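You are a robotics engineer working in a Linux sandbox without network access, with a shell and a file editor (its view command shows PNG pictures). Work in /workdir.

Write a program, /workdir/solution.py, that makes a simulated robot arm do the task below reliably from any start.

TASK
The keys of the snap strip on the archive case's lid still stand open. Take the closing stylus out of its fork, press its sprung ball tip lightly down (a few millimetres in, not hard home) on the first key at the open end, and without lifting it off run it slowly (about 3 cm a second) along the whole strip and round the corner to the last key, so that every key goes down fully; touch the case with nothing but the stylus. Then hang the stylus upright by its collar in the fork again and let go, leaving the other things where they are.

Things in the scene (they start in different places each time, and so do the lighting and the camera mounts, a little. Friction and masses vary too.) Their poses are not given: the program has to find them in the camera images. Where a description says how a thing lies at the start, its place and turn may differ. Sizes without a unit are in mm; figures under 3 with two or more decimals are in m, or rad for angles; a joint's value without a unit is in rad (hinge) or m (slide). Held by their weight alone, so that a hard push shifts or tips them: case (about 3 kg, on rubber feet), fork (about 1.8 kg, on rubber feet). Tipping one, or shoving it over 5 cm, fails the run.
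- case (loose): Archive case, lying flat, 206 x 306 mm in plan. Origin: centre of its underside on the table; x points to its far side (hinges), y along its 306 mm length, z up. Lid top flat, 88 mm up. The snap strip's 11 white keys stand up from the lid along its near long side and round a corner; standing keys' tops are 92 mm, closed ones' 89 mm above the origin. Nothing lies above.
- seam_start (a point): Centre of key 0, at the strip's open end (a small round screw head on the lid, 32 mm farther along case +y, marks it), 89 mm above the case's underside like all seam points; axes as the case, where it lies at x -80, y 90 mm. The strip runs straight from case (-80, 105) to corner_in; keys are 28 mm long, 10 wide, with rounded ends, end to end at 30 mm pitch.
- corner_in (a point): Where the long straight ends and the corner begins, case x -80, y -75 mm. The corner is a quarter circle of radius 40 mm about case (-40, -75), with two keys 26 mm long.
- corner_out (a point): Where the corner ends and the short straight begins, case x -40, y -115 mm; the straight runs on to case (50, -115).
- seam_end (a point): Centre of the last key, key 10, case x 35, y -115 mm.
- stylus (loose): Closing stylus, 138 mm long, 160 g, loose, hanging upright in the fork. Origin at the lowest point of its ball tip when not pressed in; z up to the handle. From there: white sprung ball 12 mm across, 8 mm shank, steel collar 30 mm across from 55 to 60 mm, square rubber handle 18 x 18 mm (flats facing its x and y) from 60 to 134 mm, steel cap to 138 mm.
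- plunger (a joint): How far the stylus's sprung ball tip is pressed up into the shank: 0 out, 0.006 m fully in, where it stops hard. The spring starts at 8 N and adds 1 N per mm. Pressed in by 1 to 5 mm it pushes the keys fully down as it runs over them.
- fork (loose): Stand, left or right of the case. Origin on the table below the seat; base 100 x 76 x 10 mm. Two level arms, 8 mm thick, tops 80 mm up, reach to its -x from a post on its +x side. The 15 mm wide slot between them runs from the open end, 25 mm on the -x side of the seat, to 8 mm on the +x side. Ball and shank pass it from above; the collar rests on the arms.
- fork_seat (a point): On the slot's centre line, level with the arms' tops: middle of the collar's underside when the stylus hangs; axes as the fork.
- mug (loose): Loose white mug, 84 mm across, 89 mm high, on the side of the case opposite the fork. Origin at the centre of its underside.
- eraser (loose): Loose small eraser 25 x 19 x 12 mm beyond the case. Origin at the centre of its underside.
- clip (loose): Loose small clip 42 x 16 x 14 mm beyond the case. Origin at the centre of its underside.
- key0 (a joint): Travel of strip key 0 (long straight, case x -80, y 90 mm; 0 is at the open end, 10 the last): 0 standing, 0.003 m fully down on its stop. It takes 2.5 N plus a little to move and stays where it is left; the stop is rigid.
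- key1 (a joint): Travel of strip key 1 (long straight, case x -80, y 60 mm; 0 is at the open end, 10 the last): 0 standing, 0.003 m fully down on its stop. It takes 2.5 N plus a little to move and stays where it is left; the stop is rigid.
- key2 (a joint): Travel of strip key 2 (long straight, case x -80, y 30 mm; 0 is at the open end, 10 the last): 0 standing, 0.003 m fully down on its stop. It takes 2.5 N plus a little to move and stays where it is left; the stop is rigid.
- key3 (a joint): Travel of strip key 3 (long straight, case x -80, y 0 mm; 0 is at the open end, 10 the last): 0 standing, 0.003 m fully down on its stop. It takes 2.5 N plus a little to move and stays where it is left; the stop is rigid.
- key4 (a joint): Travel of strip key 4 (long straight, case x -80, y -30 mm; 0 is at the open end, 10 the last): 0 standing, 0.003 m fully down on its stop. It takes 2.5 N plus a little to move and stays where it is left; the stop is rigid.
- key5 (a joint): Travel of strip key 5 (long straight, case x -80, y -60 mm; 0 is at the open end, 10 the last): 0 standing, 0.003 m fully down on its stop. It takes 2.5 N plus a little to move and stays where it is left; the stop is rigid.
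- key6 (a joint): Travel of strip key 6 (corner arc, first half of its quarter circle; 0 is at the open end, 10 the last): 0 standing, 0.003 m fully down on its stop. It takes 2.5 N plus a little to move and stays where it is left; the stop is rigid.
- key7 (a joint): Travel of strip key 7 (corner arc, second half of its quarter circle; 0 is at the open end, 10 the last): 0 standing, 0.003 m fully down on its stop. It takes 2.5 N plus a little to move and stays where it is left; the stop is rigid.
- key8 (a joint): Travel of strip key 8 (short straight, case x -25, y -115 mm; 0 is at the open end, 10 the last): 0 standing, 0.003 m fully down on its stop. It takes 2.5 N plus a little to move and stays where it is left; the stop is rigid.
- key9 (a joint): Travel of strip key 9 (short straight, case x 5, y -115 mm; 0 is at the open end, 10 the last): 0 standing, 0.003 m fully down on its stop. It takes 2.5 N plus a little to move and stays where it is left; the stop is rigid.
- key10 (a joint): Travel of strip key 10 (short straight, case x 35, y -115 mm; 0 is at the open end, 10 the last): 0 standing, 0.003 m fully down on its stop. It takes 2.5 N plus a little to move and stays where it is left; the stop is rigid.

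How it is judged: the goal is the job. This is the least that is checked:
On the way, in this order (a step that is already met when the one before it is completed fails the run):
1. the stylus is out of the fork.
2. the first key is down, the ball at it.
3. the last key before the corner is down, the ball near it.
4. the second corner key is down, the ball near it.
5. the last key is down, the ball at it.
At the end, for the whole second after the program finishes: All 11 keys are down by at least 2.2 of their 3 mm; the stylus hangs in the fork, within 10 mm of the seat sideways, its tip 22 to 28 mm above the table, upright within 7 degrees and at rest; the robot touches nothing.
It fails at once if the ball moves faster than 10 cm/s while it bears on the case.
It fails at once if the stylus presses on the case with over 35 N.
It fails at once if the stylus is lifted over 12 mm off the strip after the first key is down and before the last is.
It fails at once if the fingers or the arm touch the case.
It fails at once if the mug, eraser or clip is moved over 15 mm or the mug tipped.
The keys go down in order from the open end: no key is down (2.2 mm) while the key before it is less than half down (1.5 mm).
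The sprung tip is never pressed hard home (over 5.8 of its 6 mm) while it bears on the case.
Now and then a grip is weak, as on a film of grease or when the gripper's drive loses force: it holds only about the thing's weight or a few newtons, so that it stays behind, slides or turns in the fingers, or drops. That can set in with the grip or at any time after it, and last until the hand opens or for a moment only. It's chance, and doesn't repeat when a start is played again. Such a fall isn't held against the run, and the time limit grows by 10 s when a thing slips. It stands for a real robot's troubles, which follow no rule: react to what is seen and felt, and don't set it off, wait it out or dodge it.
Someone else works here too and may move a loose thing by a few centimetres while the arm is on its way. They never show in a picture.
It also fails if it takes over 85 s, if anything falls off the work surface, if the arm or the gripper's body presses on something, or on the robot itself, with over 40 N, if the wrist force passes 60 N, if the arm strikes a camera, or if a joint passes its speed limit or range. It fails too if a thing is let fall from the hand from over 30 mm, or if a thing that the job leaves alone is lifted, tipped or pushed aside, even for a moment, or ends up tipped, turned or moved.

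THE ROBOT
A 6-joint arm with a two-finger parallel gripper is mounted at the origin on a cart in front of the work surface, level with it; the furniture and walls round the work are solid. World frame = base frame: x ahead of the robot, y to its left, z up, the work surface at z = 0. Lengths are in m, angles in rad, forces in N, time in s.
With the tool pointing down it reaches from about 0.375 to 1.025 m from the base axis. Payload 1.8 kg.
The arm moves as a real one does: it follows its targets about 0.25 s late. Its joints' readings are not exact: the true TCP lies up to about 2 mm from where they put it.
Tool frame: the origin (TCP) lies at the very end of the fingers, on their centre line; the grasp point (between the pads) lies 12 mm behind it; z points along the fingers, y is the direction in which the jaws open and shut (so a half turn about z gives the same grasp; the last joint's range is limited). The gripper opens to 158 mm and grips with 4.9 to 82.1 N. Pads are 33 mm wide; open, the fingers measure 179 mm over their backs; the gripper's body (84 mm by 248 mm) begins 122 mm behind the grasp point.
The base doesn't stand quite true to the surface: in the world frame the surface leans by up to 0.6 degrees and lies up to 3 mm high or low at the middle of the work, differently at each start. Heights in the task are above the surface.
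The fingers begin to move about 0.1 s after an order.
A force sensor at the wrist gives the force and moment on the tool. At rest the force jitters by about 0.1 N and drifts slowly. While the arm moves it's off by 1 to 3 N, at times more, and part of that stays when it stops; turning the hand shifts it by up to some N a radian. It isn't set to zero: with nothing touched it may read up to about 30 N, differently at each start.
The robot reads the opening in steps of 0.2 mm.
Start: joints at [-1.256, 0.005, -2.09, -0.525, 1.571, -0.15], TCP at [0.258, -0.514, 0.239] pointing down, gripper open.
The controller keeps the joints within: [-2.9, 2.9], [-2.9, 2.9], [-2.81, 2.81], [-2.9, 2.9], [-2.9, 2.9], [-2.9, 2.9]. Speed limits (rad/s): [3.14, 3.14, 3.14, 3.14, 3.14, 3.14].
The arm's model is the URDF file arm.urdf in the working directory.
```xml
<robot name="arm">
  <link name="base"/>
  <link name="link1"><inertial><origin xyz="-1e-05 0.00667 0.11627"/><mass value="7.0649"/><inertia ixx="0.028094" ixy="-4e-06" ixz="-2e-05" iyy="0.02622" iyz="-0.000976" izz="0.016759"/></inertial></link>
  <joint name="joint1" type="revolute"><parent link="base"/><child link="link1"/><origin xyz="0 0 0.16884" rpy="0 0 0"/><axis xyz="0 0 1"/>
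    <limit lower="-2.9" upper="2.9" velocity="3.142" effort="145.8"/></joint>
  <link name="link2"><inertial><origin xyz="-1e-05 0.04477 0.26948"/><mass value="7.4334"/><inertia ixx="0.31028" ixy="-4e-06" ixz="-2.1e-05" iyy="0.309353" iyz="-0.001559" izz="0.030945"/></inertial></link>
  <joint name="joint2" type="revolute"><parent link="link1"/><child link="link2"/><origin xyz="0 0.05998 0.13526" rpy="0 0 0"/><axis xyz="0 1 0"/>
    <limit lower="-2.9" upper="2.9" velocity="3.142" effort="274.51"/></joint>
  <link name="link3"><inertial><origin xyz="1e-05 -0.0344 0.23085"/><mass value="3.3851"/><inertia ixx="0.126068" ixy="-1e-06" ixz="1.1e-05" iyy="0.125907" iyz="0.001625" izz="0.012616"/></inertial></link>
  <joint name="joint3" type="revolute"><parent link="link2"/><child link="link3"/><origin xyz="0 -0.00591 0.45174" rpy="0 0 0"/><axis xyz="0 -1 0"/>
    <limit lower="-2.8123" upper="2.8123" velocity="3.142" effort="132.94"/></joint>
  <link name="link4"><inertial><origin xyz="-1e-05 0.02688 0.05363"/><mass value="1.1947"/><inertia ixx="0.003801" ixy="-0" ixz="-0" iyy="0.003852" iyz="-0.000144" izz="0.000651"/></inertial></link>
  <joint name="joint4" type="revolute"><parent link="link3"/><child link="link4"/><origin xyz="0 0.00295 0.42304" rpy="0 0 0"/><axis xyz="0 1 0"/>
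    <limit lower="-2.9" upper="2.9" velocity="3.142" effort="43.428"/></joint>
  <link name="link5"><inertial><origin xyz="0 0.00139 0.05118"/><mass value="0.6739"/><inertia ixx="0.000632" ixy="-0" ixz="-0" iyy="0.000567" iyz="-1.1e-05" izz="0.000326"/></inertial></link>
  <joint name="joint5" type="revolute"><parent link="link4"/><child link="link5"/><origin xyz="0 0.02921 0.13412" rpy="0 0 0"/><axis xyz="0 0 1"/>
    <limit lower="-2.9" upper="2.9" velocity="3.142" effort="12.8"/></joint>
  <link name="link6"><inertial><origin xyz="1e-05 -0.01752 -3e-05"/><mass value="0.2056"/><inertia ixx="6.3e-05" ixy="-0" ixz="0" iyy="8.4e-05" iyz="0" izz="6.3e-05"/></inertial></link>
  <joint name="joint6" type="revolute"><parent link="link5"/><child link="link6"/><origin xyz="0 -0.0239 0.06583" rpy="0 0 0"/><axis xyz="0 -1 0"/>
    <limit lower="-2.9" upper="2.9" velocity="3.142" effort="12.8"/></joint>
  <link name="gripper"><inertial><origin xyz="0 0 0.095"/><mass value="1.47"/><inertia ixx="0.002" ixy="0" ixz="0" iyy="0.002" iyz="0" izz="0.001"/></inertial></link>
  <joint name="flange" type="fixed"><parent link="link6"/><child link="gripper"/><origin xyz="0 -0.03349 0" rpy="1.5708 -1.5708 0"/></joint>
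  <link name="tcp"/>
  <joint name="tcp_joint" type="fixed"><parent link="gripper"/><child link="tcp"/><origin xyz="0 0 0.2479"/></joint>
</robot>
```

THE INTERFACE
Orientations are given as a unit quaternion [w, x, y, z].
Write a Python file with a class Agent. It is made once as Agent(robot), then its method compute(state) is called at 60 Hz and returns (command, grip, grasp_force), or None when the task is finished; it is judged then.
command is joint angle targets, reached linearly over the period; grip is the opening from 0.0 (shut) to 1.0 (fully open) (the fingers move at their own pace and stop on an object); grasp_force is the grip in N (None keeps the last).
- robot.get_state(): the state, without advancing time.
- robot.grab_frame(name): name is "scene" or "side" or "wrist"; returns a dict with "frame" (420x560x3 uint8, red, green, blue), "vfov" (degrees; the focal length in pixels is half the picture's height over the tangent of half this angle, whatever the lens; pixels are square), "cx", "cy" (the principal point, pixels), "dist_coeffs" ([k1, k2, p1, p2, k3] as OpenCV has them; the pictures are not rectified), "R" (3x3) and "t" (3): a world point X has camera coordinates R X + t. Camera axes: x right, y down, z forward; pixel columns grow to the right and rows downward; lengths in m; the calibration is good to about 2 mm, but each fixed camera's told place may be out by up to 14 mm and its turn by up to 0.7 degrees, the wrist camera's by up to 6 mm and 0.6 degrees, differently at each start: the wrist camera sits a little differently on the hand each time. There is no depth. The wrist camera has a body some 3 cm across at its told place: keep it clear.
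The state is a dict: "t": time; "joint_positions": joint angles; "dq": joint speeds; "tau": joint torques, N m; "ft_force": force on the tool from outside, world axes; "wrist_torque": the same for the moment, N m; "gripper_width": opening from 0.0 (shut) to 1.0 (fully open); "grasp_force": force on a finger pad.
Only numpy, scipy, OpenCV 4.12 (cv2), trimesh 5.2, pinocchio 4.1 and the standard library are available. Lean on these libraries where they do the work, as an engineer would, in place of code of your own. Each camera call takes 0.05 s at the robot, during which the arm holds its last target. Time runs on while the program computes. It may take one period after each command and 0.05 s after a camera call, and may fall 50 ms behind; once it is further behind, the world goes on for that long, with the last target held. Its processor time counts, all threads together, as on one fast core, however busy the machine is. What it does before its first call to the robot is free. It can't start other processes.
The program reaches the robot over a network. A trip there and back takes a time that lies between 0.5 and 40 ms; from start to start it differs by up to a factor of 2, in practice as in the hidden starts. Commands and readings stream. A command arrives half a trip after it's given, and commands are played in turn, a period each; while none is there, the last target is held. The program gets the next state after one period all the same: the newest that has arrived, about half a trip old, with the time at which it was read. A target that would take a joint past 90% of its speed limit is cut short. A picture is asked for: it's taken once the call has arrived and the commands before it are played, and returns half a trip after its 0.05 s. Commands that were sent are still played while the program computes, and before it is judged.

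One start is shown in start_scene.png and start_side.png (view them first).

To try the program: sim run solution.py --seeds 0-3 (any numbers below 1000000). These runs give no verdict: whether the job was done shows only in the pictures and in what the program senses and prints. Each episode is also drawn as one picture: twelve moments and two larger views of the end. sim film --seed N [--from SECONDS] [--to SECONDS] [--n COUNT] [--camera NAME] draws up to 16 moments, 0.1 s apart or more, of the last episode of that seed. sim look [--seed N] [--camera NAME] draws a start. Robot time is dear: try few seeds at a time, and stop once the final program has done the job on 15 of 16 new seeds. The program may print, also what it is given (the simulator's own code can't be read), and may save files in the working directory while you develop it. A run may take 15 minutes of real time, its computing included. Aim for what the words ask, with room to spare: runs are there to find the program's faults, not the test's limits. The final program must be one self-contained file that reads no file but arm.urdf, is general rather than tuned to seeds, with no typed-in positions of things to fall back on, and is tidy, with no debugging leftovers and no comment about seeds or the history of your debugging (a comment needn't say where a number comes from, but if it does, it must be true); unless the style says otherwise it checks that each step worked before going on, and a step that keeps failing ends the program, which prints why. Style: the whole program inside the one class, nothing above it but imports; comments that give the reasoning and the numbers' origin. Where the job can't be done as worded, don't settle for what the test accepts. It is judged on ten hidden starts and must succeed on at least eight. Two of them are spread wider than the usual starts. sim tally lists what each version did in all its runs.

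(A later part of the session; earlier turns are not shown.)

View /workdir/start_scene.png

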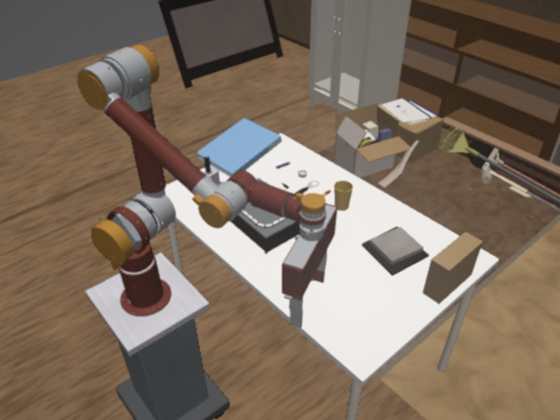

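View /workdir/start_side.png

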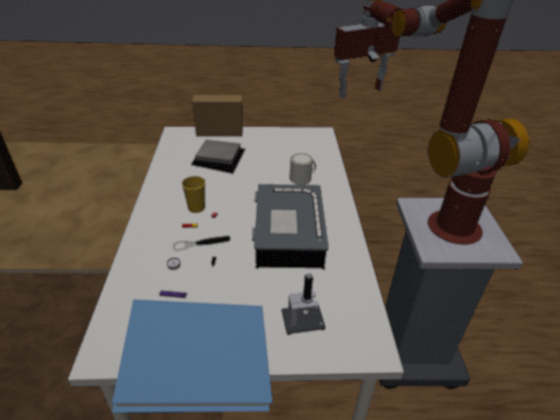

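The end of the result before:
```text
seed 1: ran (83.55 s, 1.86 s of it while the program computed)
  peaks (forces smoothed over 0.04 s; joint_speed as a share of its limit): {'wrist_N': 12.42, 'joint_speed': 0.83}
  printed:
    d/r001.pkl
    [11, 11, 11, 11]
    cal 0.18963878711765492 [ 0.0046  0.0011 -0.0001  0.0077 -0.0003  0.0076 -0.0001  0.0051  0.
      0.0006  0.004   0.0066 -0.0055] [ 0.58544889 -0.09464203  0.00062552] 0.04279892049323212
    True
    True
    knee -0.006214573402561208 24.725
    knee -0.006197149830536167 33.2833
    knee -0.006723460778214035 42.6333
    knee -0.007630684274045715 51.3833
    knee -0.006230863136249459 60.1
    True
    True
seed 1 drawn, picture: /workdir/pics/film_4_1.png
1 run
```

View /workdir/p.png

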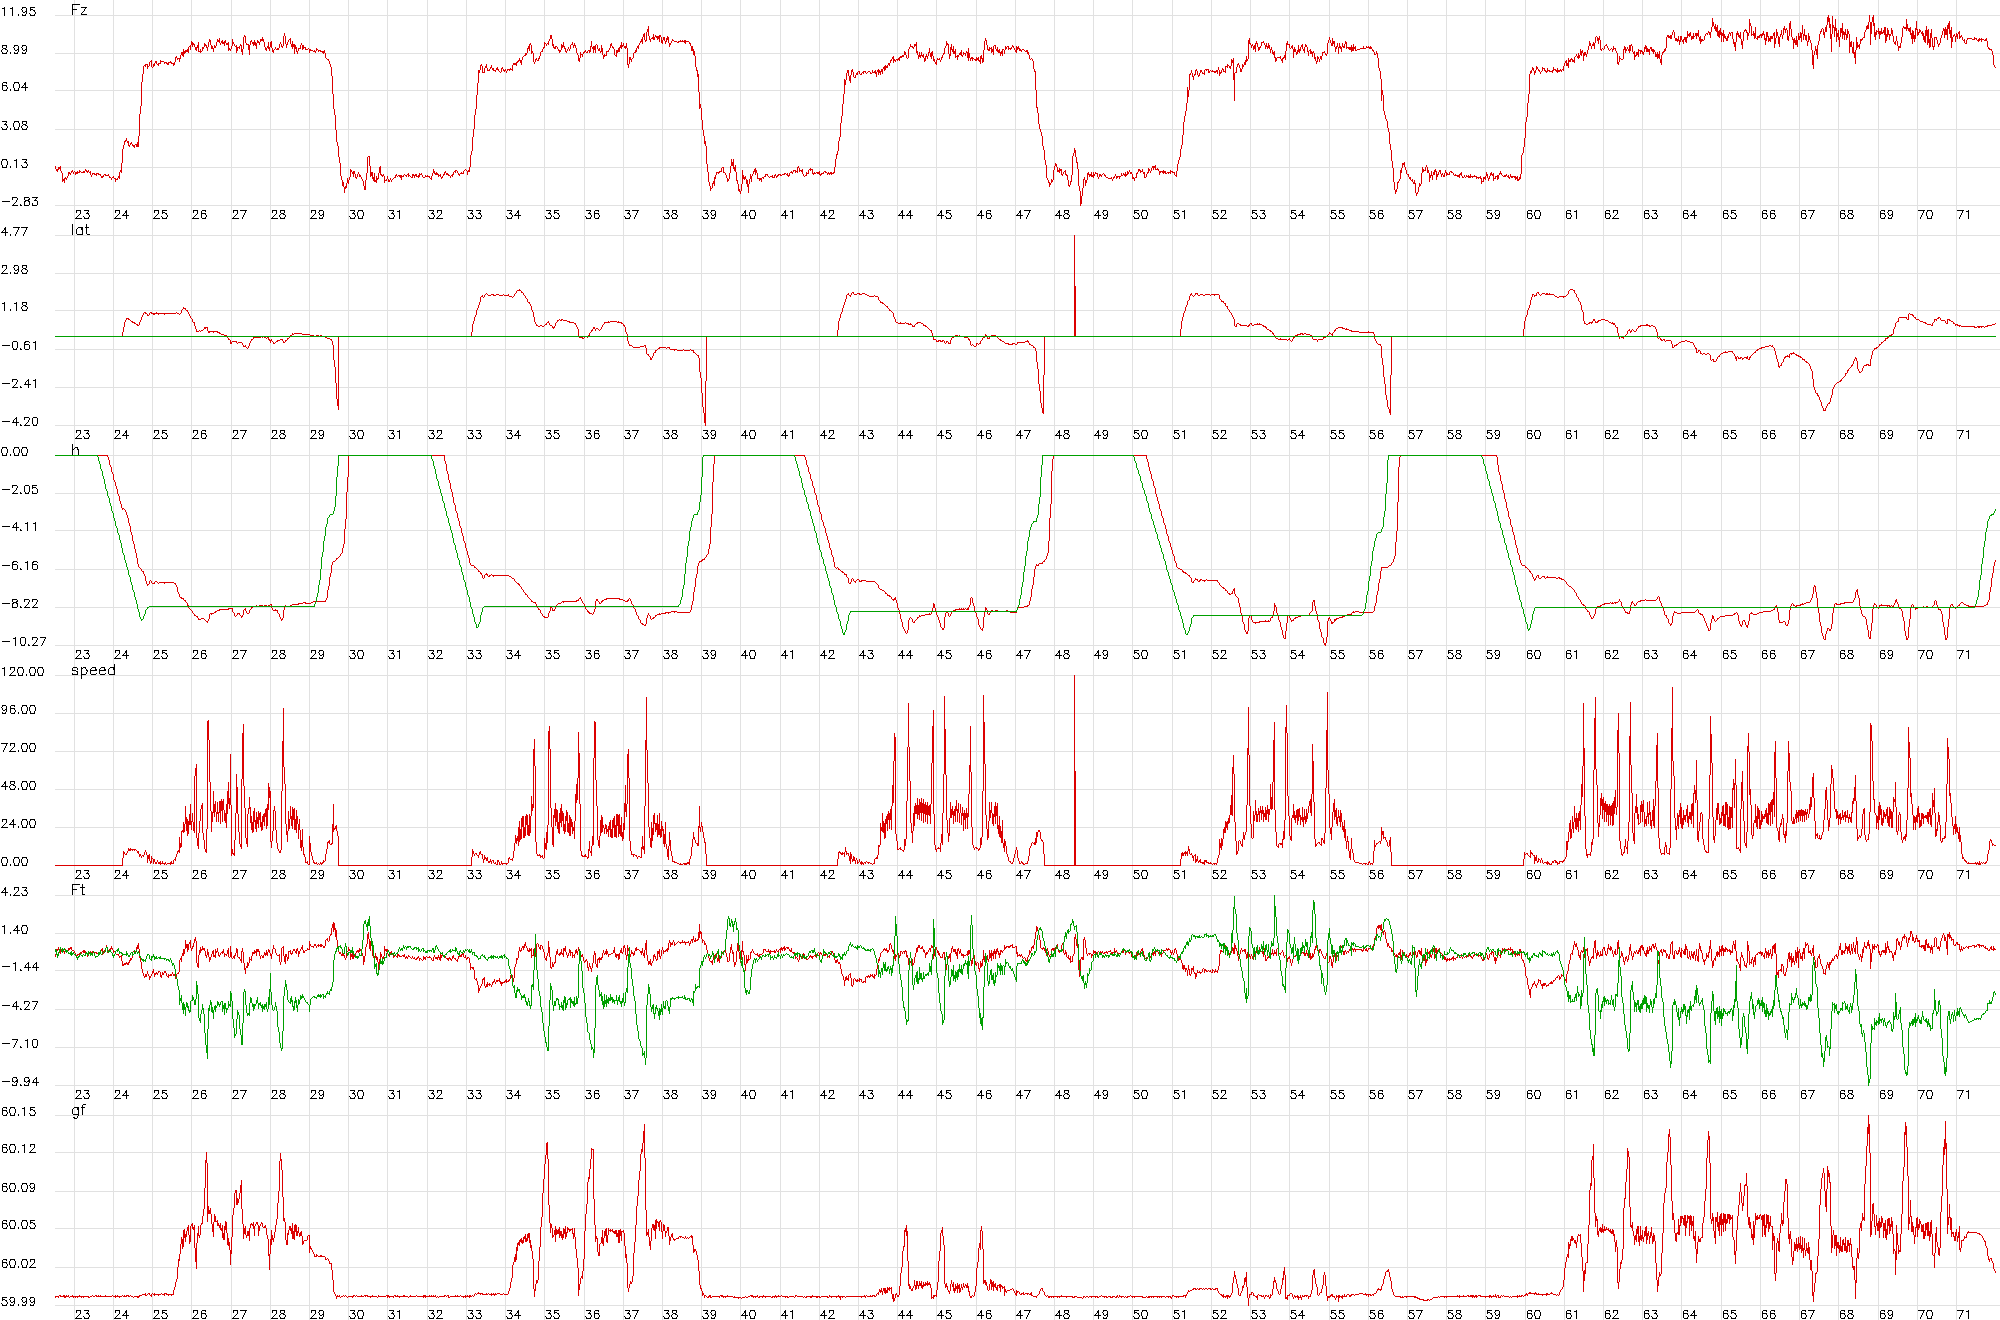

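```bash
cd /workdir; cat > t2.py <<'E'
from lib import *
D=load(0);R=[r for r in D['raw']]
ims=[]
for i in (8,9,10,11,12,15,19,23):
    n,t,f=R[i];im=cv2.resize(f['frame'][195:335,235:375,::-1],(420,420),interpolation=cv2.INTER_CUBIC);cv2.putText(im,'%.1f'%t,(5,410),0,.7,(0,255,0));ims.append(im)
n,t,f=R[15];big=cv2.resize(f['frame'][150:255,100:520,::-1],(1680,420),interpolation=cv2.INTER_CUBIC)
ims+=[big[:,i*420:(i+1)*420] for i in range(4)];grid(ims,4)
def dims(a,view):
    s=a.find_keys(view)
    if not s: return
    gray=view.gray[:345];b=cv2.dilate(gray,np.ones((9,9)));white=(gray>.72*b)&(gray>.7*np.percentile(gray[::4,::4],95));n,l=cv2.connectedComponents(white.astype(np.uint8),connectivity=4);o=[]
    for k,p in zip(s.index,s.pixels):
        r,c=np.nonzero(l==l[int(p[1]+.5),int(p[0]+.5)]);fl=a.on_plane(view,np.c_[c,r],.092)[:,:2];e=np.sqrt(12*np.linalg.eigvalsh(np.cov(fl.T)))*1e3;o.append('%d:%.1f/%.1f'%(k,e[1],e[0]))
    print(round(view.t,1),*o)
for n in (0,1):
  for v in load(n)['views']: dims(*at(v))
import pinocchio as pin
D=load(1);L=D['log'];t=np.array([l['t'] for l in L]);a,_=at([v for v in D['views'] if v['t']>25][0]);W=[]
S=np.arange(-.02,.33,.0002);P=np.array([a.strip(s)[:2,3] for s in S])
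s_=lambda T:S[np.linalg.norm(P-(np.linalg.inv(a.case)@T@a.held)[:2,3],axis=1).argmin()]*1e3
for l in L:
    qq=l['joint_positions'];J=pin.computeFrameJacobian(a.model,a.data,qq,a.tcp,pin.LOCAL_WORLD_ALIGNED);v=J@l['dq'];W.append(np.linalg.norm(v[:3]+np.cross(v[3:],a.fk(qq)[:3,2]*.057)))
from scipy.signal import find_peaks
for i in find_peaks(W,height=.055,distance=8)[0]:
    if 25<t[i]<29 or 34<t[i]<38.5 or 61<t[i]<71.2: print(round(t[i],2),round(W[i]*1e3),'ball',round(s_(L[i]['hand']),1),'stuck',round(s_(L[i-4]['hand']),1),'cmd',round(s_(L[i-15]['target']),1))
E
python3 t2.py
```

View /workdir/m.png

```text
2.1 0:26.4/9.4 1:26.4/9.4 2:26.2/9.5 3:26.2/9.7 4:26.4/9.7 5:26.3/9.8 6:24.6/9.9 7:24.1/9.9 8:26.2/9.4 9:25.6/9.5 10:25.1/9.4
4.1 0:26.5/9.8 1:26.0/9.8 2:26.2/9.9 3:26.3/9.9 4:26.3/9.8 5:26.0/9.9 6:23.8/9.6 7:24.0/9.5 8:25.8/9.6 9:25.7/9.7 10:26.1/9.8
6.1 0:26.6/9.2 1:26.7/9.2 2:26.9/9.9 3:26.0/10.2 4:26.4/10.3 5:26.3/10.1 6:24.2/9.8 7:24.5/9.5 8:26.8/9.4 9:26.8/9.3 10:26.3/9.3
8.0 0:25.6/9.5 1:25.9/9.5 2:26.1/9.5 3:26.1/9.5 4:25.9/10.4 5:26.0/10.4 6:23.7/9.9 7:23.5/9.6 8:24.6/9.7 9:24.9/9.4 10:25.1/9.2
9.9 0:26.1/9.4 1:26.0/9.7 2:26.2/9.8 3:26.2/9.9 4:25.8/9.9 5:25.8/9.9 6:23.9/10.0 7:23.8/9.7 8:26.1/10.1 9:26.0/10.1 10:25.5/10.0
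22.3 1:26.1/8.9 2:25.9/9.7 3:25.6/9.8 4:25.8/9.6 5:25.5/9.6 6:23.3/9.5
28.4 0:24.8/9.7 1:24.2/8.4 3:26.0/9.7 4:25.4/9.6 5:25.8/9.7 6:23.8/9.6 7:23.9/9.6 8:26.1/9.6 9:25.7/9.5 10:25.6/9.7
30.5 0:25.0/9.5 1:24.9/9.8 2:24.7/9.8 3:342.3/234.4 5:26.0/9.7 6:23.9/9.8 7:24.0/9.7 8:26.1/9.7 9:25.9/9.7 10:25.9/9.7
32.5 0:24.9/9.4 1:24.5/9.6 2:24.8/9.6 3:24.8/9.7 4:24.8/9.7 5:23.3/8.2 7:24.3/9.8 8:26.2/9.8 9:26.0/9.8 10:25.8/9.8
34.6 3:24.6/9.7 4:24.9/9.6 5:24.8/9.7 6:22.7/9.8 7:22.2/9.8 8:25.0/8.6 9:25.6/9.8 10:25.9/9.8
36.7 3:24.5/9.7 4:24.7/9.6 5:24.7/9.7 6:22.7/9.7 7:22.8/9.9 8:25.1/9.6 9:26.6/9.6 10:25.7/9.9
37.8 3:25.0/9.7 4:24.2/9.7 5:24.7/9.6 6:22.6/9.6 7:22.6/9.8 8:24.9/9.8 9:26.8/9.8 10:25.8/9.9
39.4 3:24.3/9.6 4:24.7/9.6 5:24.4/9.6 6:22.7/9.6 7:22.7/9.8 8:25.2/9.4 9:24.7/9.4
2.1 0:26.4/9.4 1:26.4/9.4 2:26.2/9.5 3:26.2/9.7 4:26.4/9.7 5:26.3/9.8 6:24.6/9.9 7:24.1/9.9 8:26.2/9.4 9:25.6/9.5 10:25.1/9.4
4.1 0:26.5/9.8 1:26.0/9.8 2:26.2/9.9 3:26.3/9.9 4:26.3/9.8 5:26.0/9.9 6:23.8/9.6 7:24.0/9.5 8:25.8/9.6 9:25.7/9.7 10:26.1/9.8
6.1 0:26.6/9.2 1:26.7/9.2 2:26.9/9.9 3:26.0/10.2 4:26.4/10.3 5:26.3/10.1 6:24.2/9.8 7:24.5/9.5 8:26.8/9.4 9:26.8/9.3 10:26.3/9.3
8.0 0:25.6/9.5 1:25.9/9.5 2:26.1/9.5 3:26.1/9.5 4:25.9/10.4 5:26.0/10.4 6:23.7/9.9 7:23.5/9.6 8:24.6/9.7 9:24.9/9.4 10:25.1/9.2
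9.9 0:26.1/9.4 1:26.0/9.7 2:26.2/9.8 3:26.2/9.9 4:25.8/9.9 5:25.8/9.9 6:23.9/10.0 7:23.8/9.7 8:26.1/10.1 9:26.0/10.1 10:25.5/10.0
29.0 0:24.7/9.6 1:24.9/9.8 2:24.9/9.8 4:28.1/8.1 5:26.2/9.8 6:23.7/9.8 7:24.1/9.6 8:25.8/9.7 9:26.0/9.8 10:26.0/9.8
38.3 0:24.7/9.5 1:24.6/9.8 2:24.8/9.8 4:26.9/8.3 5:25.9/9.8 6:23.8/9.8 7:24.1/9.6 8:25.7/9.7 9:25.9/9.8 10:25.9/9.7
46.9 0:24.9/9.8 1:24.8/9.7 2:24.7/9.7 5:26.4/9.8 6:23.9/9.8 7:24.0/9.7 8:25.9/9.7 9:26.2/9.7 10:26.0/9.7
55.7 0:24.8/9.7 1:24.9/9.7 2:24.9/9.6 5:26.3/9.5 6:24.1/9.6 7:24.0/10.0 8:25.7/9.9 9:26.2/10.0 10:25.6/9.8
71.3 3:24.5/9.7 4:24.8/9.6 5:24.9/9.6 6:22.8/9.6 7:22.7/9.7 8:25.0/9.7 9:23.1/9.8
26.11 64 ball 12.2 stuck 9.4 cmd 15.2
26.42 91 ball 20.8 stuck 17.8 cmd 24.8
26.99 70 ball 42.8 stuck 39.6 cmd 41.8
27.14 57 ball 45.2 stuck 43.4 cmd 46.2
27.31 88 ball 51.0 stuck 48.0 cmd 51.2
28.32 99 ball 80.4 stuck 77.6 cmd 81.8
34.73 79 ball 14.0 stuck 10.6 cmd 14.6
35.12 87 ball 20.8 stuck 17.4 cmd 23.8
35.87 84 ball 43.8 stuck 40.2 cmd 41.8
36.27 91 ball 49.4 stuck 47.4 cmd 51.4
37.13 73 ball 74.4 stuck 71.0 cmd 72.2
37.58 106 ball 79.8 stuck 77.6 cmd 83.0
61.5 102 ball 14.0 stuck 10.2 cmd 15.8
61.78 106 ball 20.6 stuck 17.2 cmd 24.2
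62.38 96 ball 44.2 stuck 40.4 cmd 42.2
62.68 102 ball 50.2 stuck 47.4 cmd 51.2
63.37 83 ball 73.6 stuck 70.0 cmd 71.8
63.75 112 ball 80.2 stuck 77.6 cmd 83.2
64.38 66 ball 102.8 stuck 99.6 cmd 102.2
64.73 94 ball 111.0 stuck 107.6 cmd 112.8
65.37 67 ball 132.2 stuck 129.2 cmd 131.8
65.53 59 ball 135.4 stuck 133.8 cmd 136.8
65.7 83 ball 140.8 stuck 138.2 cmd 141.8
66.38 78 ball 163.6 stuck 160.2 cmd 162.2
66.72 78 ball 171.6 stuck 169.4 cmd 172.2
67.35 58 ball 193.6 stuck 190.6 cmd 191.2
67.82 63 ball 203.8 stuck 201.6 cmd 205.2
68.42 57 ball 223.6 stuck 221.0 cmd 223.2
68.82 89 ball 232.0 stuck 230.0 cmd 235.2
69.78 87 ball 262.8 stuck 260.0 cmd 264.2
70.78 80 ball 292.8 stuck 290.0 cmd 294.2
```

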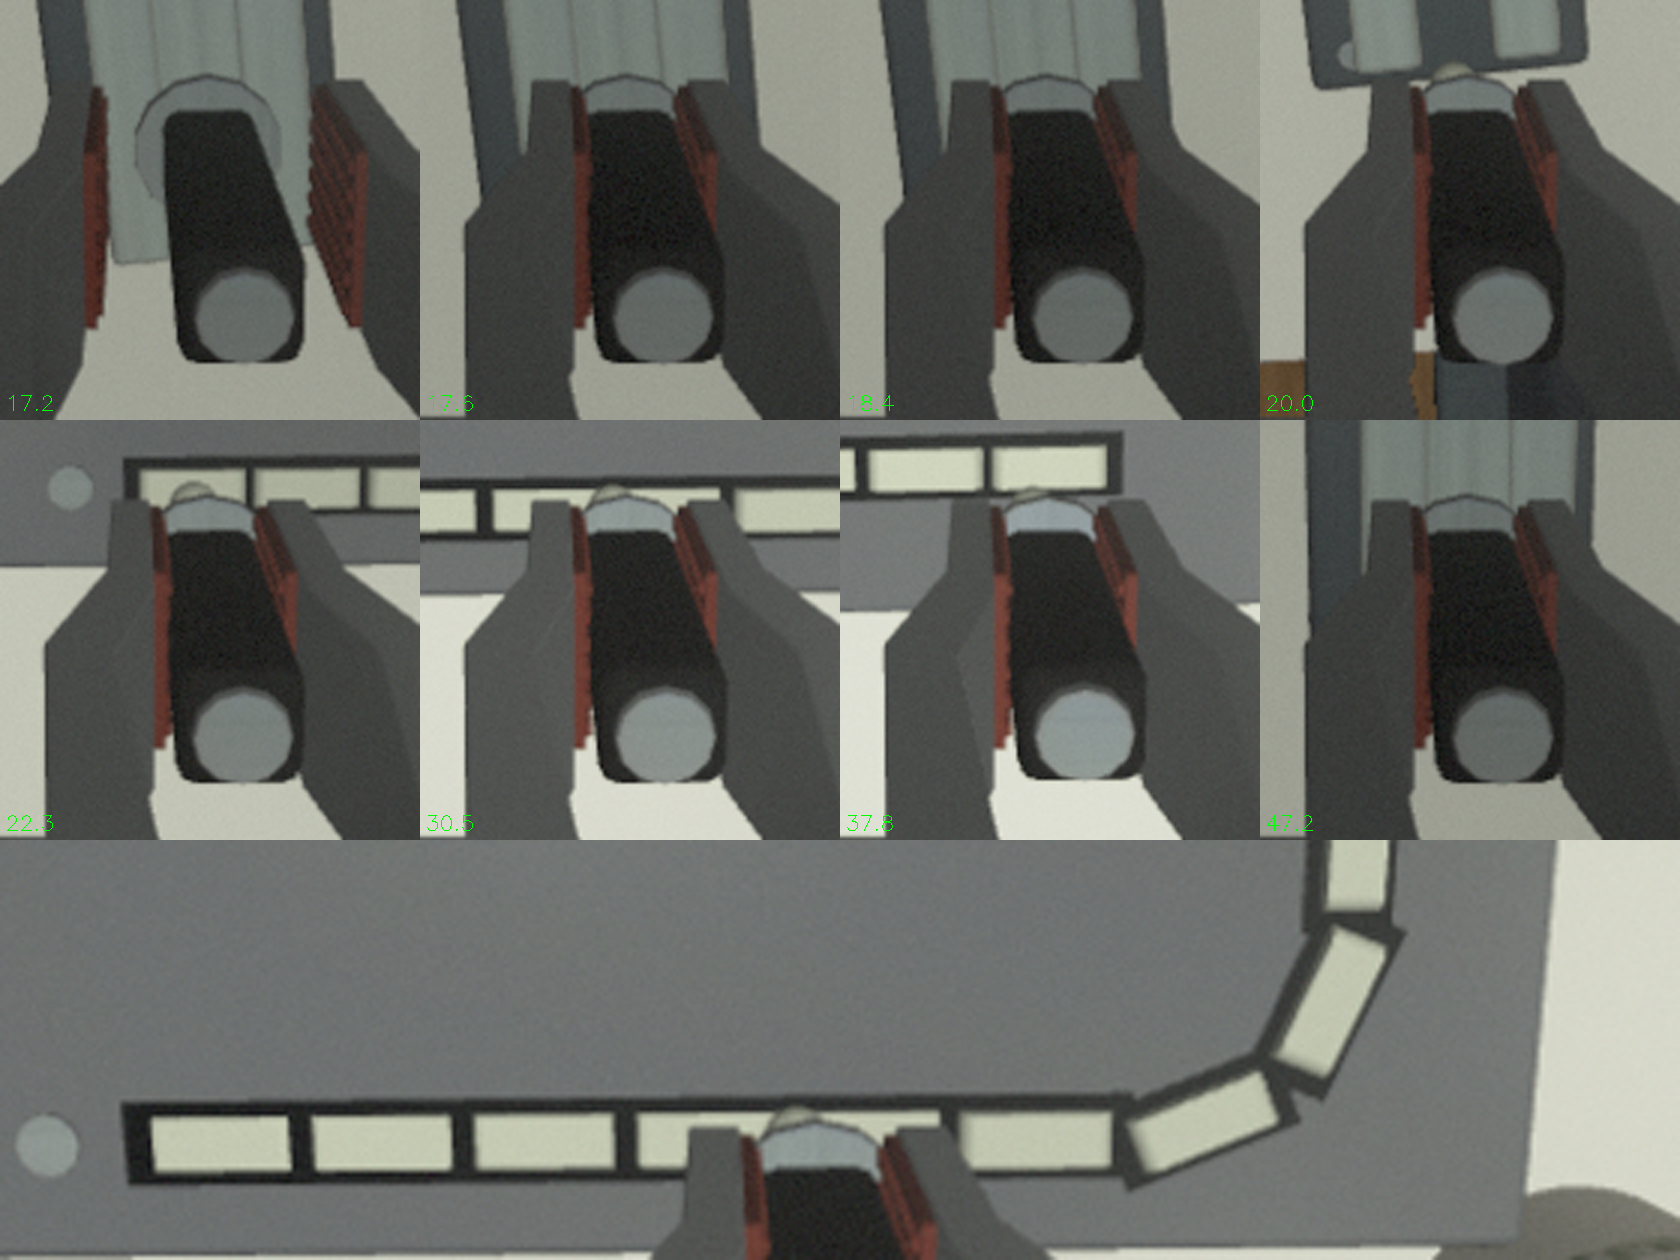

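```bash
cd /workdir; python3 - <<'E'
s=open('solution.py').read()
def rep(a,b,new):
    global s
    i=s.index(a);j=s.index(b,i) if b else len(s);s=s[:i]+new+s[j:]
def sub(a,b):
    global s
    assert s.count(a)==1,a
    s=s.replace(a,b)
sub("    SPEED = 0.03\n    DEPTH = 0.002\n    LEAN = 0.0\n","    DEPTH = 0.0023\n    PRESS = 10.3\n    COMPLIANCE = 1 / np.array([1000.0, 3500.0, 1600.0, 390.0, 140.0, 300.0])\n")
sub("        self.trim, self.integral, self.heading = np.zeros((3, 6))\n","        self.trim, self.integral, self.heading = np.zeros((3, 6))\n        self.load = np.zeros(3)\n        self.closed = np.zeros(len(self.keys), bool)\n")
sub("""        self.trim = self.integral + (self.heading * self.FRICTION - self.preload) / self.STIFFNESS
""","""        J = pin.computeFrameJacobian(self.model, self.data, self.q, self.tcp, pin.LOCAL_WORLD_ALIGNED)
        lever = self.target[:3, :3] @ self.held[:3, 3]
        torque = J.T @ np.r_[self.load, np.cross(lever, self.load)]
        self.trim = self.integral + (self.heading * self.FRICTION - self.preload) / self.STIFFNESS - torque * self.COMPLIANCE
""")
sub("""        seconds = max(length / speed, np.sqrt(5.8 * length / 1.5), angle / 1.0, np.sqrt(5.8 * angle / 5.0), 0.2)
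""","""        swing = np.abs(self.ik(goal) - self.q).max()
        seconds = max(length / speed, np.sqrt(5.8 * length / 1.2), swing / 1.1, np.sqrt(5.8 * angle / 5.0), 0.2)
""")
rep("    def find_keys","        if len(places) < 5",'''    def find_keys(self, view):
        gray = view.gray[:self.BODY_ROW]
        brightest = cv2.dilate(gray, np.ones((9, 9)))
        white = (gray > 0.72 * brightest) & (gray > 0.7 * np.percentile(gray[::4, ::4], 95))
        count, labels, stats, centres = cv2.connectedComponentsWithStats(white.astype(np.uint8), connectivity=4)
        clear = self.clear_of(view, self.fingers(view) + self.in_hand(view))
        pixels, places, axes = [], [], []
        for i in np.flatnonzero((stats[:, 4] > 60) & (stats[:, 4] < 1500)):
            x, y, w, h, _ = stats[i]
            rows, cols = np.nonzero(labels[y:y + h, x:x + w] == i)
            flat = self.on_plane(view, np.c_[cols + x, rows + y], self.KEY_UP)[:, :2]
            variance, direction = np.linalg.eigh(np.cov(flat.T))
            across, along = np.sqrt(12 * np.abs(variance))
            if 0.008 < across < 0.013 and 0.021 < along < 0.030 and clear[rows + y, cols + x].all():
                pixels.append(centres[i])
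                places.append(flat.mean(axis=0))
                axes.append(direction[:, 1])
''')
sub("if len(places) < 5:","if len(places) < 4:")
sub("if len(index) < 5 or index.max() < 6:","if len(index) < 4 or index.max() < 6 or index.min() > 5:")
rep("    def key_errors","    def calibrate",'''    def key_errors(self, seen, case):
        tops = self.keys - np.outer(self.closed, (0, 0, self.KEY_UP - self.KEY_DOWN))
        return (self.project(seen.view, self.apply(case, tops[seen.index])) - seen.pixels).ravel()

    def update_case(self, view):
        seen = self.find_keys(view)
        if seen is None:
            return None
        fit = least_squares(lambda p: self.key_errors(seen, self.case @ self.pose(p[0], p[1], rz=p[2])),
                            np.zeros(3), method="lm")
        print('case', seen.index, fit.x.round(4), np.sqrt(np.mean(fit.fun ** 2)).round(2))
        if np.sqrt(np.mean(fit.fun ** 2)) > 1.5:
            return None
        self.case = self.case @ self.pose(fit.x[0], fit.x[1], rz=fit.x[2])
        return seen

    def key_length(self, view, key):
        along = np.arange(-0.016, 0.01605, 0.0001)
        line = np.array([np.c_[np.full(len(along), x), along, np.full(len(along), -0.003)] for x in (-0.002, 0, 0.002)])
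        pixels = self.project(view, self.apply(self.case @ self.strip(self.KEY_AT[key]), line.reshape(-1, 3)))
        profile = cv2.remap(view.gray, pixels.astype(np.float32).reshape(3, -1, 2), None, cv2.INTER_LINEAR).mean(axis=0)
        middle = len(along) // 2
        dark = np.r_[True, profile < 0.5 * profile[middle], True]
        return 0.0001 * (dark[middle + 1:].argmax() + dark[middle::-1].argmax())

    def check_keys(self, view):
        seen = self.update_case(view)
        if seen:
            print('len', {int(k): round(self.key_length(view, k) * 1e3, 1) for k in seen.index})
            for key in seen.index:
                full = 0.026 if key in (6, 7) else 0.028
                self.closed[key] = self.key_length(view, key) < full - 0.0018

''')
rep("        mask = np.zeros(view.gray.shape","        cols, rows = np.clip","        mask = self.clear_of(view, hidden_by)\n")
sub("    def outline(",'''    def in_hand(self, view):
        if self.held is None:
            return []
        handle, _, collar = self.stylus_solids()
        return [self.apply(view.hand @ self.held, solid) for solid in (handle, collar, self.disc(0.006, 0.002, 0.008))]

    def clear_of(self, view, solids):
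        mask = np.zeros(view.gray.shape, np.uint8)
        mask[4:self.BODY_ROW - 1, 4:-4] = 1
        for solid in solids:
            shape = cv2.convexHull(self.project(view, solid).round().astype(np.int32))
            cv2.fillConvexPoly(mask, shape, 0)
            cv2.polylines(mask, [shape], True, 0, 3)
        return mask

    def outline(''')
rep("        top = self.prism","    def find_fork",'''        top = self.prism(-0.025, 0.0417, 0.0217, 0.080, 0.080, 0.001)
        slot = self.prism(-0.025, 0.008, 0.0075, 0.080, 0.080, 0.0005)
        handle, _, collar = self.stylus_solids()
        hanging = [solid + (0, 0, self.HANG) for solid in (handle, collar)] if self.held is None else []
        others = self.fingers(view) + self.in_hand(view)
        parts = [(base, -1, [top] + hanging, others), (top, 0, [slot] + hanging, others)]
        if self.held is not None:
            parts.append((slot, 0, [], others))
        return self.fit_outlines(view, lambda p: guess @ self.pose(*p[:3], rz=p[3]),
                                 np.array([0.02, 0.02, 0.001, 0.3]), parts, reaches)

''')
sub("def find_fork(self, view, near=None):","def find_fork(self, view):")
sub("            print('fork', score[row, col], [f[1] for f in fits], fork[:3, 3], self.yaw(fork))\n            if support[0] > 0.7 and support[1] > 0.55:","            print('fork', score[row, col].round(2), [f[1].round(2) for f in fits], fork[:3, 3].round(4), self.yaw(fork).round(3))\n            if support[0] > 0.7 and support[1] > 0.55 and abs(fork[2, 3] - self.case[2, 3]) < 0.012:")
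rep("    def fit_hanging","    # ------------------------------------------------------------------ the steps",'''    def fit_hanging(self, view):
        handle, cap, _ = self.stylus_solids()
        parts = [(handle, -1, [], self.fingers(view)), (cap, 1, [], [])]
        seat = self.fork @ self.pose(z=self.HANG)
        fits = [self.fit_outlines(view, lambda p: seat @ self.pose(p[0] + x, p[1], rz=p[2] + turn) @ self.swung(p[3], p[4]),
                                  np.array([0.005, 0.005, 0.5, 0.005, 0.005]), parts, (10, 5, 3, 2))
                for x, turn in ((0, 0), (0, -0.5), (0, 0.5), (-0.008, 0))]
        stylus, support = max(fits, key=lambda fit: fit[1].sum())
        print('stylus', support.round(2), (np.linalg.inv(seat) @ stylus)[:3, 2:4].T.round(4).tolist(), self.yaw(np.linalg.inv(seat) @ stylus).round(3))
        return stylus if support.min() > 0.6 else None

    def swung(self, rx, ry):
        return self.pose(z=0.075, rx=rx, ry=ry) @ self.pose(z=-0.075)

    def fit_held(self, view):
        handle, cap, collar = self.stylus_solids()
        fingers = self.fingers(view)
        parts = [(cap, 1, [], []), (handle, -1, [cap], fingers)]

        def fit(guess, reaches):
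            return self.fit_outlines(view, lambda p: view.hand @ guess @ self.pose(*p[:3]) @ self.swung(0, p[3]),
                                     np.array([0.003, 0.0005, 0.002, 0.03]), parts, reaches)

        stylus, support = fit(self.held, (6, 3, 2))
        if support[0] < 0.75 or support[1] < 0.7:
            # cap search
            x, z = (a.ravel() for a in np.meshgrid(np.arange(-0.05, 0.05, 0.001), np.arange(0.0, 0.086, 0.003)))
            ring = np.r_[self.disc(0.005, 0)[::2], self.disc(0.0083, 0)[::2]]
            points = np.c_[x, 0 * x, z][:, None] + ring
            pixels = self.project(view, self.apply(view.hand @ self.DOWN, points.reshape(-1, 3))).astype(np.float32)
            shade = np.log(cv2.remap(view.gray, pixels.reshape(len(x), -1, 2), None, cv2.INTER_LINEAR) + 20)
            best = (shade[:, :12].min(axis=1) - shade[:, 12:].mean(axis=1) - shade[:, :12].std(axis=1)).argmax()
            pitch = np.arctan2(x[best], max(z[best] - 0.012, 0.01))
            guesses = [self.DOWN @ self.pose(x[best], 0, z[best], ry=pitch + extra) @ self.pose(z=-0.138)
                       for extra in (0, -0.1, 0.1, -0.25, 0.25)]
            stylus, support = max((fit(guess, (8, 4, 2)) for guess in guesses), key=lambda f: f[1].sum())
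        held = np.linalg.inv(view.hand) @ stylus
        print('held %.1f' % self.state['t'], support.round(2), ((self.DOWN @ held)[:3, 3] * 1e3).round(1), np.degrees((self.DOWN @ held)[0, 2]).round(1))
        return held if support[0] > 0.6 and support[1] > 0.5 else None

    def slipped(self, view):
        held = self.fit_held(view)
        if held is None:
            raise self.Stop("the stylus has fallen from the hand")
        marks = np.array([(0, 0, 0.060), (0, 0, 0.138)])
        before, now = (self.project(view, self.apply(view.hand @ T, marks)) for T in (self.held, held))
        if np.abs(now - before).max() < 1.8:
            return False
        self.say("the stylus has moved in the fingers")
        self.held = held
        return True

''')
sub("((-1.1, 0.0), (0.0, 0.4), (0.0, -0.4), (1.1, 0.0))","((-1.1, 0.0), (0.0, 0.5), (0.0, -0.25), (1.1, 0.0))")
sub("            print([None if s is None else len(s.index) for s in sightings])\n","")
rep("    def take(",None,'''    def locate_fork(self):
        for _ in range(3):
            view = self.look()
            fork = self.find_fork(view)
            if fork is not None:
                self.fork = fork
                return view
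            yield from self.move(self.pose(z=0.04) @ self.target)
        raise self.Stop("the fork is no longer in sight")

    def grasp_pose(self, stylus):
        turn = (self.yaw(np.linalg.inv(self.fork) @ stylus) + np.pi / 4) % (np.pi / 2) - np.pi / 4
        place = self.apply(stylus, np.array([0, 0, self.COLLAR_TOP + self.COLLAR_GAP]))
        return self.pose(*place, rz=self.yaw(self.fork) + turn) @ self.DOWN

    def reach_stylus(self):
        """Steps down over the stylus."""
        grasp = self.grasp_pose(self.fork @ self.pose(z=self.HANG))
        heights, level = (0.10, 0.025, 0.0), 0 if self.target[2, 3] > grasp[2, 3] + 0.05 else 1
        for _ in range(9):
            self.opening = 0.11 if level < 2 else 0.045
            free = yield from self.move(self.pose(z=heights[level]) @ grasp, speed=(0.3, 0.1, 0.04)[level], guard=8 if level else None)
            if not free:
                yield from self.move(self.pose(z=0.1) @ self.target, speed=0.1)
            view = yield from self.locate_fork()
            stylus = self.fit_hanging(view)
            if stylus is None or not free:
                level = 0
                continue
            before, grasp = grasp, self.grasp_pose(stylus)
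            off = np.linalg.norm((grasp - before)[:2, 3])
            if off < (0.01, 0.005, 0.0015)[level]:
                if level == 2:
                    return stylus
                level += 1
            elif level == 2 and off > 0.005:
                level = 1
        raise self.Stop("could not get the fingers round the stylus")

    def take(self):
        for _ in range(4):
            stylus = yield from self.reach_stylus()
            yield from self.jaws(0.0)
            self.held = self.DOWN @ self.pose(z=-self.COLLAR_TOP - self.COLLAR_GAP)
            self.held = self.fit_held(self.look()) if 0.015 < self.width() < 0.0195 else None
            if self.held is not None:
                grasp = self.target
                free = yield from self.move(self.pose(z=0.012) @ grasp, speed=0.04, guard=10)
                if free and not self.slipped(self.look()) and self.gripping():
                    break
                yield from self.seat()
            self.say("the grip did not hold; gripping again")
            yield from self.jaws(0.06)
            self.held = None
        else:
            raise self.Stop("the stylus will not stay in the fingers")
        mouth = self.fork[:3, 0] * -0.038
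        yield from self.move(self.pose(*mouth) @ self.target, speed=0.06, settle=False)
        yield from self.move(self.pose(z=0.075) @ self.target, settle=False)

    def gripping(self):
        return self.state["grasp_force"] > 0.5 * self.GRIP_FORCE

    def carry(self, stylus, **how):
        return (yield from self.move(stylus @ np.linalg.inv(self.held), **how))

    def over(self, s, height):
        return self.case @ self.strip(s) @ self.pose(z=height)

    def hover(self, s):
        for _ in range(5):
            yield from self.carry(self.over(s, 0.014))
            before = self.over(s, 0)
            view = self.look()
            moved = self.slipped(view)
            if self.update_case(view) is None:
                yield from self.carry(self.case @ self.pose(-0.10, -0.02, self.KEY_UP + 0.03))
                self.update_case(self.look())
            elif not moved and np.linalg.norm((self.over(s, 0) - before)[:3, 3]) < 0.004:
                return
        raise self.Stop("could not bring the ball over the strip")

    def push(self):
        return self.force()[2] - self.zero[2]

    def press(self, s):
        height = (np.linalg.inv(self.over(s, 0)) @ self.target @ self.held)[2, 3]
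        while self.push() < 7.0:
            height -= 0.005 * self.DT
            if self.preload is None and self.push() > 1.5:
                self.begin_contact()
            self.command(self.over(s, height) @ np.linalg.inv(self.held))
            yield
            if height < -0.013:
                if not self.slipped(self.look()):
                    raise self.Stop("the ball does not meet the strip")
                self.weak = True
                height = (np.linalg.inv(self.over(s, 0)) @ self.target @ self.held)[2, 3]
        if self.preload is None:
            self.begin_contact()
        self.level = (np.linalg.inv(self.over(s, 0)) @ self.hand() @ self.held)[2, 3] - self.DEPTH
        print('knee', round(self.level + self.DEPTH, 4), round(height, 4), self.state['t'])
        yield from self.carry(self.over(s, min(self.level, height)), settle=False)
        yield from self.wait(0.35)

    def engage(self, s):
        for _ in range(4):
            yield from self.press(s)
            pressed = self.target
            if self.slipped(self.look()):
                self.weak = True
                self.level = (np.linalg.inv(self.over(s, 0)) @ pressed @ self.held)[2, 3]
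            print('push', self.push(), self.state['grasp_force'])
            if self.push() < 7.0:
                continue
            if self.weak or not self.gripping():
                yield from self.regrip()
                continue
            return
        raise self.Stop("the stylus will not stay pressed on the strip")

    def regrip(self):
        self.say("gripping afresh")
        self.weak = False
        if (self.DOWN @ self.held)[2, 3] < -self.COLLAR_TOP - 0.005:
            return
        yield from self.jaws(0.0225)
        yield from self.jaws(0.0)
        self.slipped(self.look())

    def speed_at(self, s):
        joints = (self.KEY_AT[1:] + self.KEY_AT[:-1]) / 2
        return 0.034 - 0.022 * np.exp(-(np.abs(s - joints - 0.0055).min() / 0.004) ** 2)

    def stroke(self, s, end):
        speed, drag, lift = 0.0, 3.5, 0.0
        looks = [at for at in self.KEY_AT[[2, 5, 8]] if at > s]
        while s < end:
            speed = min(speed + 0.1 * self.DT, self.speed_at(s), np.sqrt(0.2 * (end - s)) + 0.002)
            s += speed * self.DT
            ahead = -self.over(s, 0)[:3, 1]
            self.load += (-drag * ahead - self.load) * self.DT / 0.15
            drag += (np.clip(-(self.force() - self.zero) @ ahead, 1, 7) - drag) * self.DT / 2.0
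            self.command(self.over(s, self.level + lift) @ np.linalg.inv(self.held))
            yield
            trouble = self.force(6)[2] - self.zero[2] < 6.0 or not self.gripping()
            if looks and s > looks[0]:
                looks.pop(0)
                view = self.look()
                self.check_keys(view)
                trouble |= self.slipped(view)
            if trouble:
                self.weak = True
                break
        yield from self.wait(0.2)
        self.load = np.zeros(3)
        yield from self.wait(0.4)
        return s

    def lift_off(self, s):
        yield from self.carry(self.over(s, self.level + self.DEPTH + 0.002), speed=0.01, settle=False)
        self.preload = None
        yield from self.carry(self.over(s, self.level + self.DEPTH + 0.007), speed=0.02)

    def close_strip(self):
        end, s = self.KEY_AT[-1], 0.0
        for _ in range(2):
            yield from self.hover(s)
            yield from self.carry(self.over(s, 0.005), speed=0.03)
            self.zero, self.weak = self.force(8), False
            for _ in range(6):
                yield from self.engage(s)
                if s < end:
                    s = yield from self.stroke(s, end)
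                if self.weak or self.push() < 7.0:
                    self.say("the ball lost its pressure")
                    self.slipped(self.look())
                    continue
                yield from self.lift_off(s)
                self.weak = self.slipped(self.look())
                if not self.weak:
                    break
            else:
                raise self.Stop("the stylus keeps slipping")
            yield from self.carry(self.over(s, 0.014) @ self.pose(x=-0.012), speed=0.05)
            self.check_keys(self.look())
            if self.closed.all():
                return
            self.say(f"keys {np.flatnonzero(~self.closed)} are not seen down")
            s = self.KEY_AT[self.closed.argmin()]
        raise self.Stop("not all keys went down")

    def seat(self):
        zero = self.force(8)[2]
        floor = self.fork[2, 3] + self.HANG - 0.005
        yield from self.move(self.pose(z=min(floor + 0.009 - (self.target @ self.held)[2, 3], 0)) @ self.target, speed=0.03, settle=False)
        while (self.target @ self.held)[2, 3] > floor and self.force()[2] - zero < 3.0:
            self.command(self.pose(z=-0.005 * self.DT) @ self.target)
            yield
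        print('seat', self.force()[2] - zero, (self.hand() @ self.held)[2, 3] - self.fork[2, 3])
        self.command(self.pose(z=self.hand()[2, 3] - self.target[2, 3]) @ self.target)
        yield from self.wait(0.25)

    def hang(self):
        yield from self.carry(self.fork @ self.pose(-0.05, 0, 0.112))
        for _ in range(5):
            view = yield from self.locate_fork()
            self.slipped(view)
            mouth = self.fork @ self.pose(-0.045, 0, self.HANG + 0.012)
            tip = self.target @ self.held
            if np.linalg.norm((tip - mouth)[:3, 3]) < 0.002:
                if (yield from self.carry(self.fork @ self.pose(z=self.HANG + 0.012), speed=0.04, guard=6)):
                    break
                yield from self.carry(mouth, speed=0.04)
                continue
            if np.linalg.norm((tip - mouth)[:2, 3]) > 0.01:
                yield from self.carry(self.pose(z=tip[2, 3] - mouth[2, 3]) @ mouth, speed=0.1, settle=False)
            yield from self.carry(mouth, speed=0.1, guard=8)
        else:
            raise self.Stop("could not bring the stylus into the fork")
        self.slipped(self.look())
        yield from self.seat()
        yield from self.jaws(0.07)
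        self.held = None
        yield from self.move(self.pose(z=0.1) @ self.target, speed=0.15)
        view = yield from self.locate_fork()
        self.fit_hanging(view)

    def job(self):
        yield from self.survey()
        yield from self.take()
        yield from self.close_strip()
        yield from self.hang()
        self.say("done")
''')
open('solution.py','w').write(s)
E
sed -i "s/s._log.append(dict(st,/s._log.append(dict(st,sent=None if r is None else r[0],want=s.q,expected=s.expected,/" tail.py
cat > t3.py <<'E'
from lib import *
import time
for n in (0,):
  for v in load(n)['views']:
    a,w=at(v)
    if w.t>13 and a.held is None: a.fork=a.find_fork(w);a.fit_hanging(w)
    if a.held is not None:
        a.state['t']=w.t;t=time.time();a.fit_held(w);t1=time.time();a.check_keys(w);print('ms',round((t1-t)*1e3),round((time.time()-t1)*1e3))
        if w.t>42: a.find_fork(w)
        if 22<w.t<27:
            a.held=a.held@a.pose(z=-.03)@a.swung(0,.3);a.fit_held(w)
    if 3<w.t<11 and a.case is None: a.case=load(n)['views'][-1]['case'];a.mount=load(n)['views'][-1]['mount'];a.check_keys(w)
E
python3 t3.py
```

```text
case [0 1 2 3 4 5 6 7 8 9] [0.0008 0.0002 0.004 ] 0.14
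len {0: np.float64(28.6), 1: np.float64(28.5), 2: np.float64(28.4), 3: np.float64(28.5), 4: np.float64(28.4), 5: np.float64(28.6), 6: np.float64(26.4), 7: np.float64(26.4), 8: np.float64(28.5), 9: np.float64(28.3)}
case [ 0  1  2  3  4  5  6  7  8  9 10] [0.001  0.0003 0.0036] 0.2
len {0: np.float64(28.4), 1: np.float64(28.7), 2: np.float64(28.3), 3: np.float64(28.6), 4: np.float64(28.7), 5: np.float64(28.7), 6: np.float64(26.8), 7: np.float64(27.2), 8: np.float64(29.3), 9: np.float64(29.1), 10: np.float64(28.6)}
case [ 0  1  2  3  4  5  6  7  8  9 10] [ 0.0011 -0.0002  0.0013] 0.12
len {0: np.float64(28.0), 1: np.float64(28.0), 2: np.float64(28.0), 3: np.float64(28.0), 4: np.float64(28.1), 5: np.float64(28.1), 6: np.float64(26.4), 7: np.float64(26.8), 8: np.float64(28.9), 9: np.float64(29.1), 10: np.float64(29.5)}
case [ 0  1  2  3  4  5  6  7  8  9 10] [0.0008 0.     0.003 ] 0.11
len {0: np.float64(28.5), 1: np.float64(28.5), 2: np.float64(28.4), 3: np.float64(28.5), 4: np.float64(28.3), 5: np.float64(28.2), 6: np.float64(26.3), 7: np.float64(26.2), 8: np.float64(28.5), 9: np.float64(28.6), 10: np.float64(28.4)}
fork 0.78 [array([1., 1.]), array([1.  , 0.62])] [ 0.4292  0.1828 -0.0021] 0.056
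stylus [0.82 1.  ] [[0.0073, -0.0014, 1.0], [-0.0009, -0.0002, 0.0]] -0.098
fork 0.71 [array([1.  , 0.99]), array([1.  , 0.69])] [ 0.4287  0.1826 -0.0011] 0.053
stylus [1.  0.9] [[0.0152, -0.0018, 0.9999], [-0.0017, -0.0001, 0.0]] -0.088
fork 0.54 [array([1., 1.]), array([1.  , 0.49])] [ 0.4286  0.1826 -0.0009] 0.052
stylus [1.   0.91] [[0.0144, -0.0016, 0.9999], [-0.0016, -0.0003, 0.0]] -0.09
held 17.6 [0.88 1.  ] [ -2.3  -0.1 -63.4] 0.9
ms 9 2
held 18.4 [0.89 1.  ] [ -2.3  -0.  -63.1] 0.9
ms 9 2
held 20.0 [1. 1.] [ -2.    0.1 -61.9] 1.0
ms 10 2
held 22.3 [0.89 1.  ] [ -2.3  -0.1 -63.3] 0.9
case [2 3 4 5 6] [-0.001   0.0002 -0.0015] 0.13
len {2: np.float64(28.1), 3: np.float64(28.4), 4: np.float64(28.4), 5: np.float64(28.6), 6: np.float64(26.5)}
ms 8 6
held 22.3 [0.88 1.  ] [ -2.4  -0.1 -63.4] 0.9
held 26.4 [0.89 1.  ] [ -3.1  -0.1 -63.6] 1.4
ms 9 6
held 26.4 [0.89 1.  ] [ -3.1  -0.1 -63.7] 1.4
held 28.4 [0.89 1.  ] [ -2.5  -0.6 -63.3] 1.0
case [ 0  4  5  6  7  8  9 10] [ 0.0004 -0.0005 -0.0011] 0.36
len {0: np.float64(25.8), 4: np.float64(28.3), 5: np.float64(28.3), 6: np.float64(26.3), 7: np.float64(26.1), 8: np.float64(28.1), 9: np.float64(28.0), 10: np.float64(28.0)}
ms 8 9
held 30.5 [0.89 1.  ] [ -2.5  -0.5 -63. ] 1.1
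case [ 0  1  6  7  8  9 10] [ 0.0005 -0.0008  0.0009] 0.38
len {0: np.float64(25.7), 1: np.float64(25.8), 6: np.float64(26.2), 7: np.float64(26.1), 8: np.float64(28.3), 9: np.float64(28.2), 10: np.float64(28.1)}
ms 9 8
held 32.5 [0.89 1.  ] [ -2.5  -0.6 -63.2] 1.0
case [ 0  1  2  3  4  8  9 10] [ 0.0006 -0.001   0.0033] 0.48
len {0: np.float64(25.9), 1: np.float64(26.0), 2: np.float64(25.8), 3: np.float64(25.8), 4: np.float64(25.9), 8: np.float64(28.2), 9: np.float64(28.2), 10: np.float64(28.3)}
ms 9 8
held 34.6 [0.85 1.  ] [ -2.4  -1.2 -67.2] -0.1
case [ 3  4  5  6 10] [ 0.001  -0.0012 -0.0001] 0.29
len {3: np.float64(26.1), 4: np.float64(26.3), 5: np.float64(26.1), 6: np.float64(24.1), 10: np.float64(28.2)}
ms 9 8
held 36.7 [0.88 1.  ] [ -2.8  -1.1 -67.1] 0.3
case [3 4 5 6 7 8] [ 0.0011 -0.0008  0.0041] 0.33
len {3: np.float64(26.0), 4: np.float64(26.1), 5: np.float64(26.0), 6: np.float64(24.0), 7: np.float64(23.8), 8: np.float64(26.0)}
ms 9 7
held 37.8 [0.88 1.  ] [ -3.   -0.8 -67.9] 0.3
case [3 4 5 6 7 8] [ 0.0012 -0.0008  0.004 ] 0.33
len {3: np.float64(26.1), 4: np.float64(26.0), 5: np.float64(26.2), 6: np.float64(24.1), 7: np.float64(23.8), 8: np.float64(25.9)}
ms 9 7
held 39.4 [0.88 1.  ] [ -2.3  -0.5 -67.1] -0.0
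case [3 4 5 6 7 8] [ 0.0012 -0.0007  0.003 ] 0.31
len {3: np.float64(26.1), 4: np.float64(26.1), 5: np.float64(26.1), 6: np.float64(24.1), 7: np.float64(23.9), 8: np.float64(26.0)}
ms 9 7
held 42.4 [1.   0.92] [ -2.    0.1 -61.5] 1.1
ms 8 2
fork 0.78 [array([1.  , 0.96, 0.74]), array([1.  , 0.87, 0.6 ])] [ 0.4292  0.1827 -0.0023] 0.054
held 44.4 [0.97 1.  ] [ -2.    0.1 -61.6] 1.1
ms 8 2
fork 0.76 [array([1.  , 0.97, 0.68]), array([1.  , 0.77, 0.68])] [ 0.429   0.1825 -0.0016] 0.054
held 47.2 [0.88 1.  ] [ -2.3  -0.1 -63.4] 0.9
ms 9 2
fork 0.6 [array([1., 1., 0.]), array([1.  , 0.58, 0.58])] [ 0.4388  0.183  -0.0007] -3.086
fork 0.7 [array([1.  , 0.99]), array([1.  , 0.73])] [ 0.429   0.1827 -0.0014] 0.052
stylus [1. 1.] [[0.0148, -0.0013, 0.9999], [-0.0013, 0.0002, 0.0]] 0.012
```

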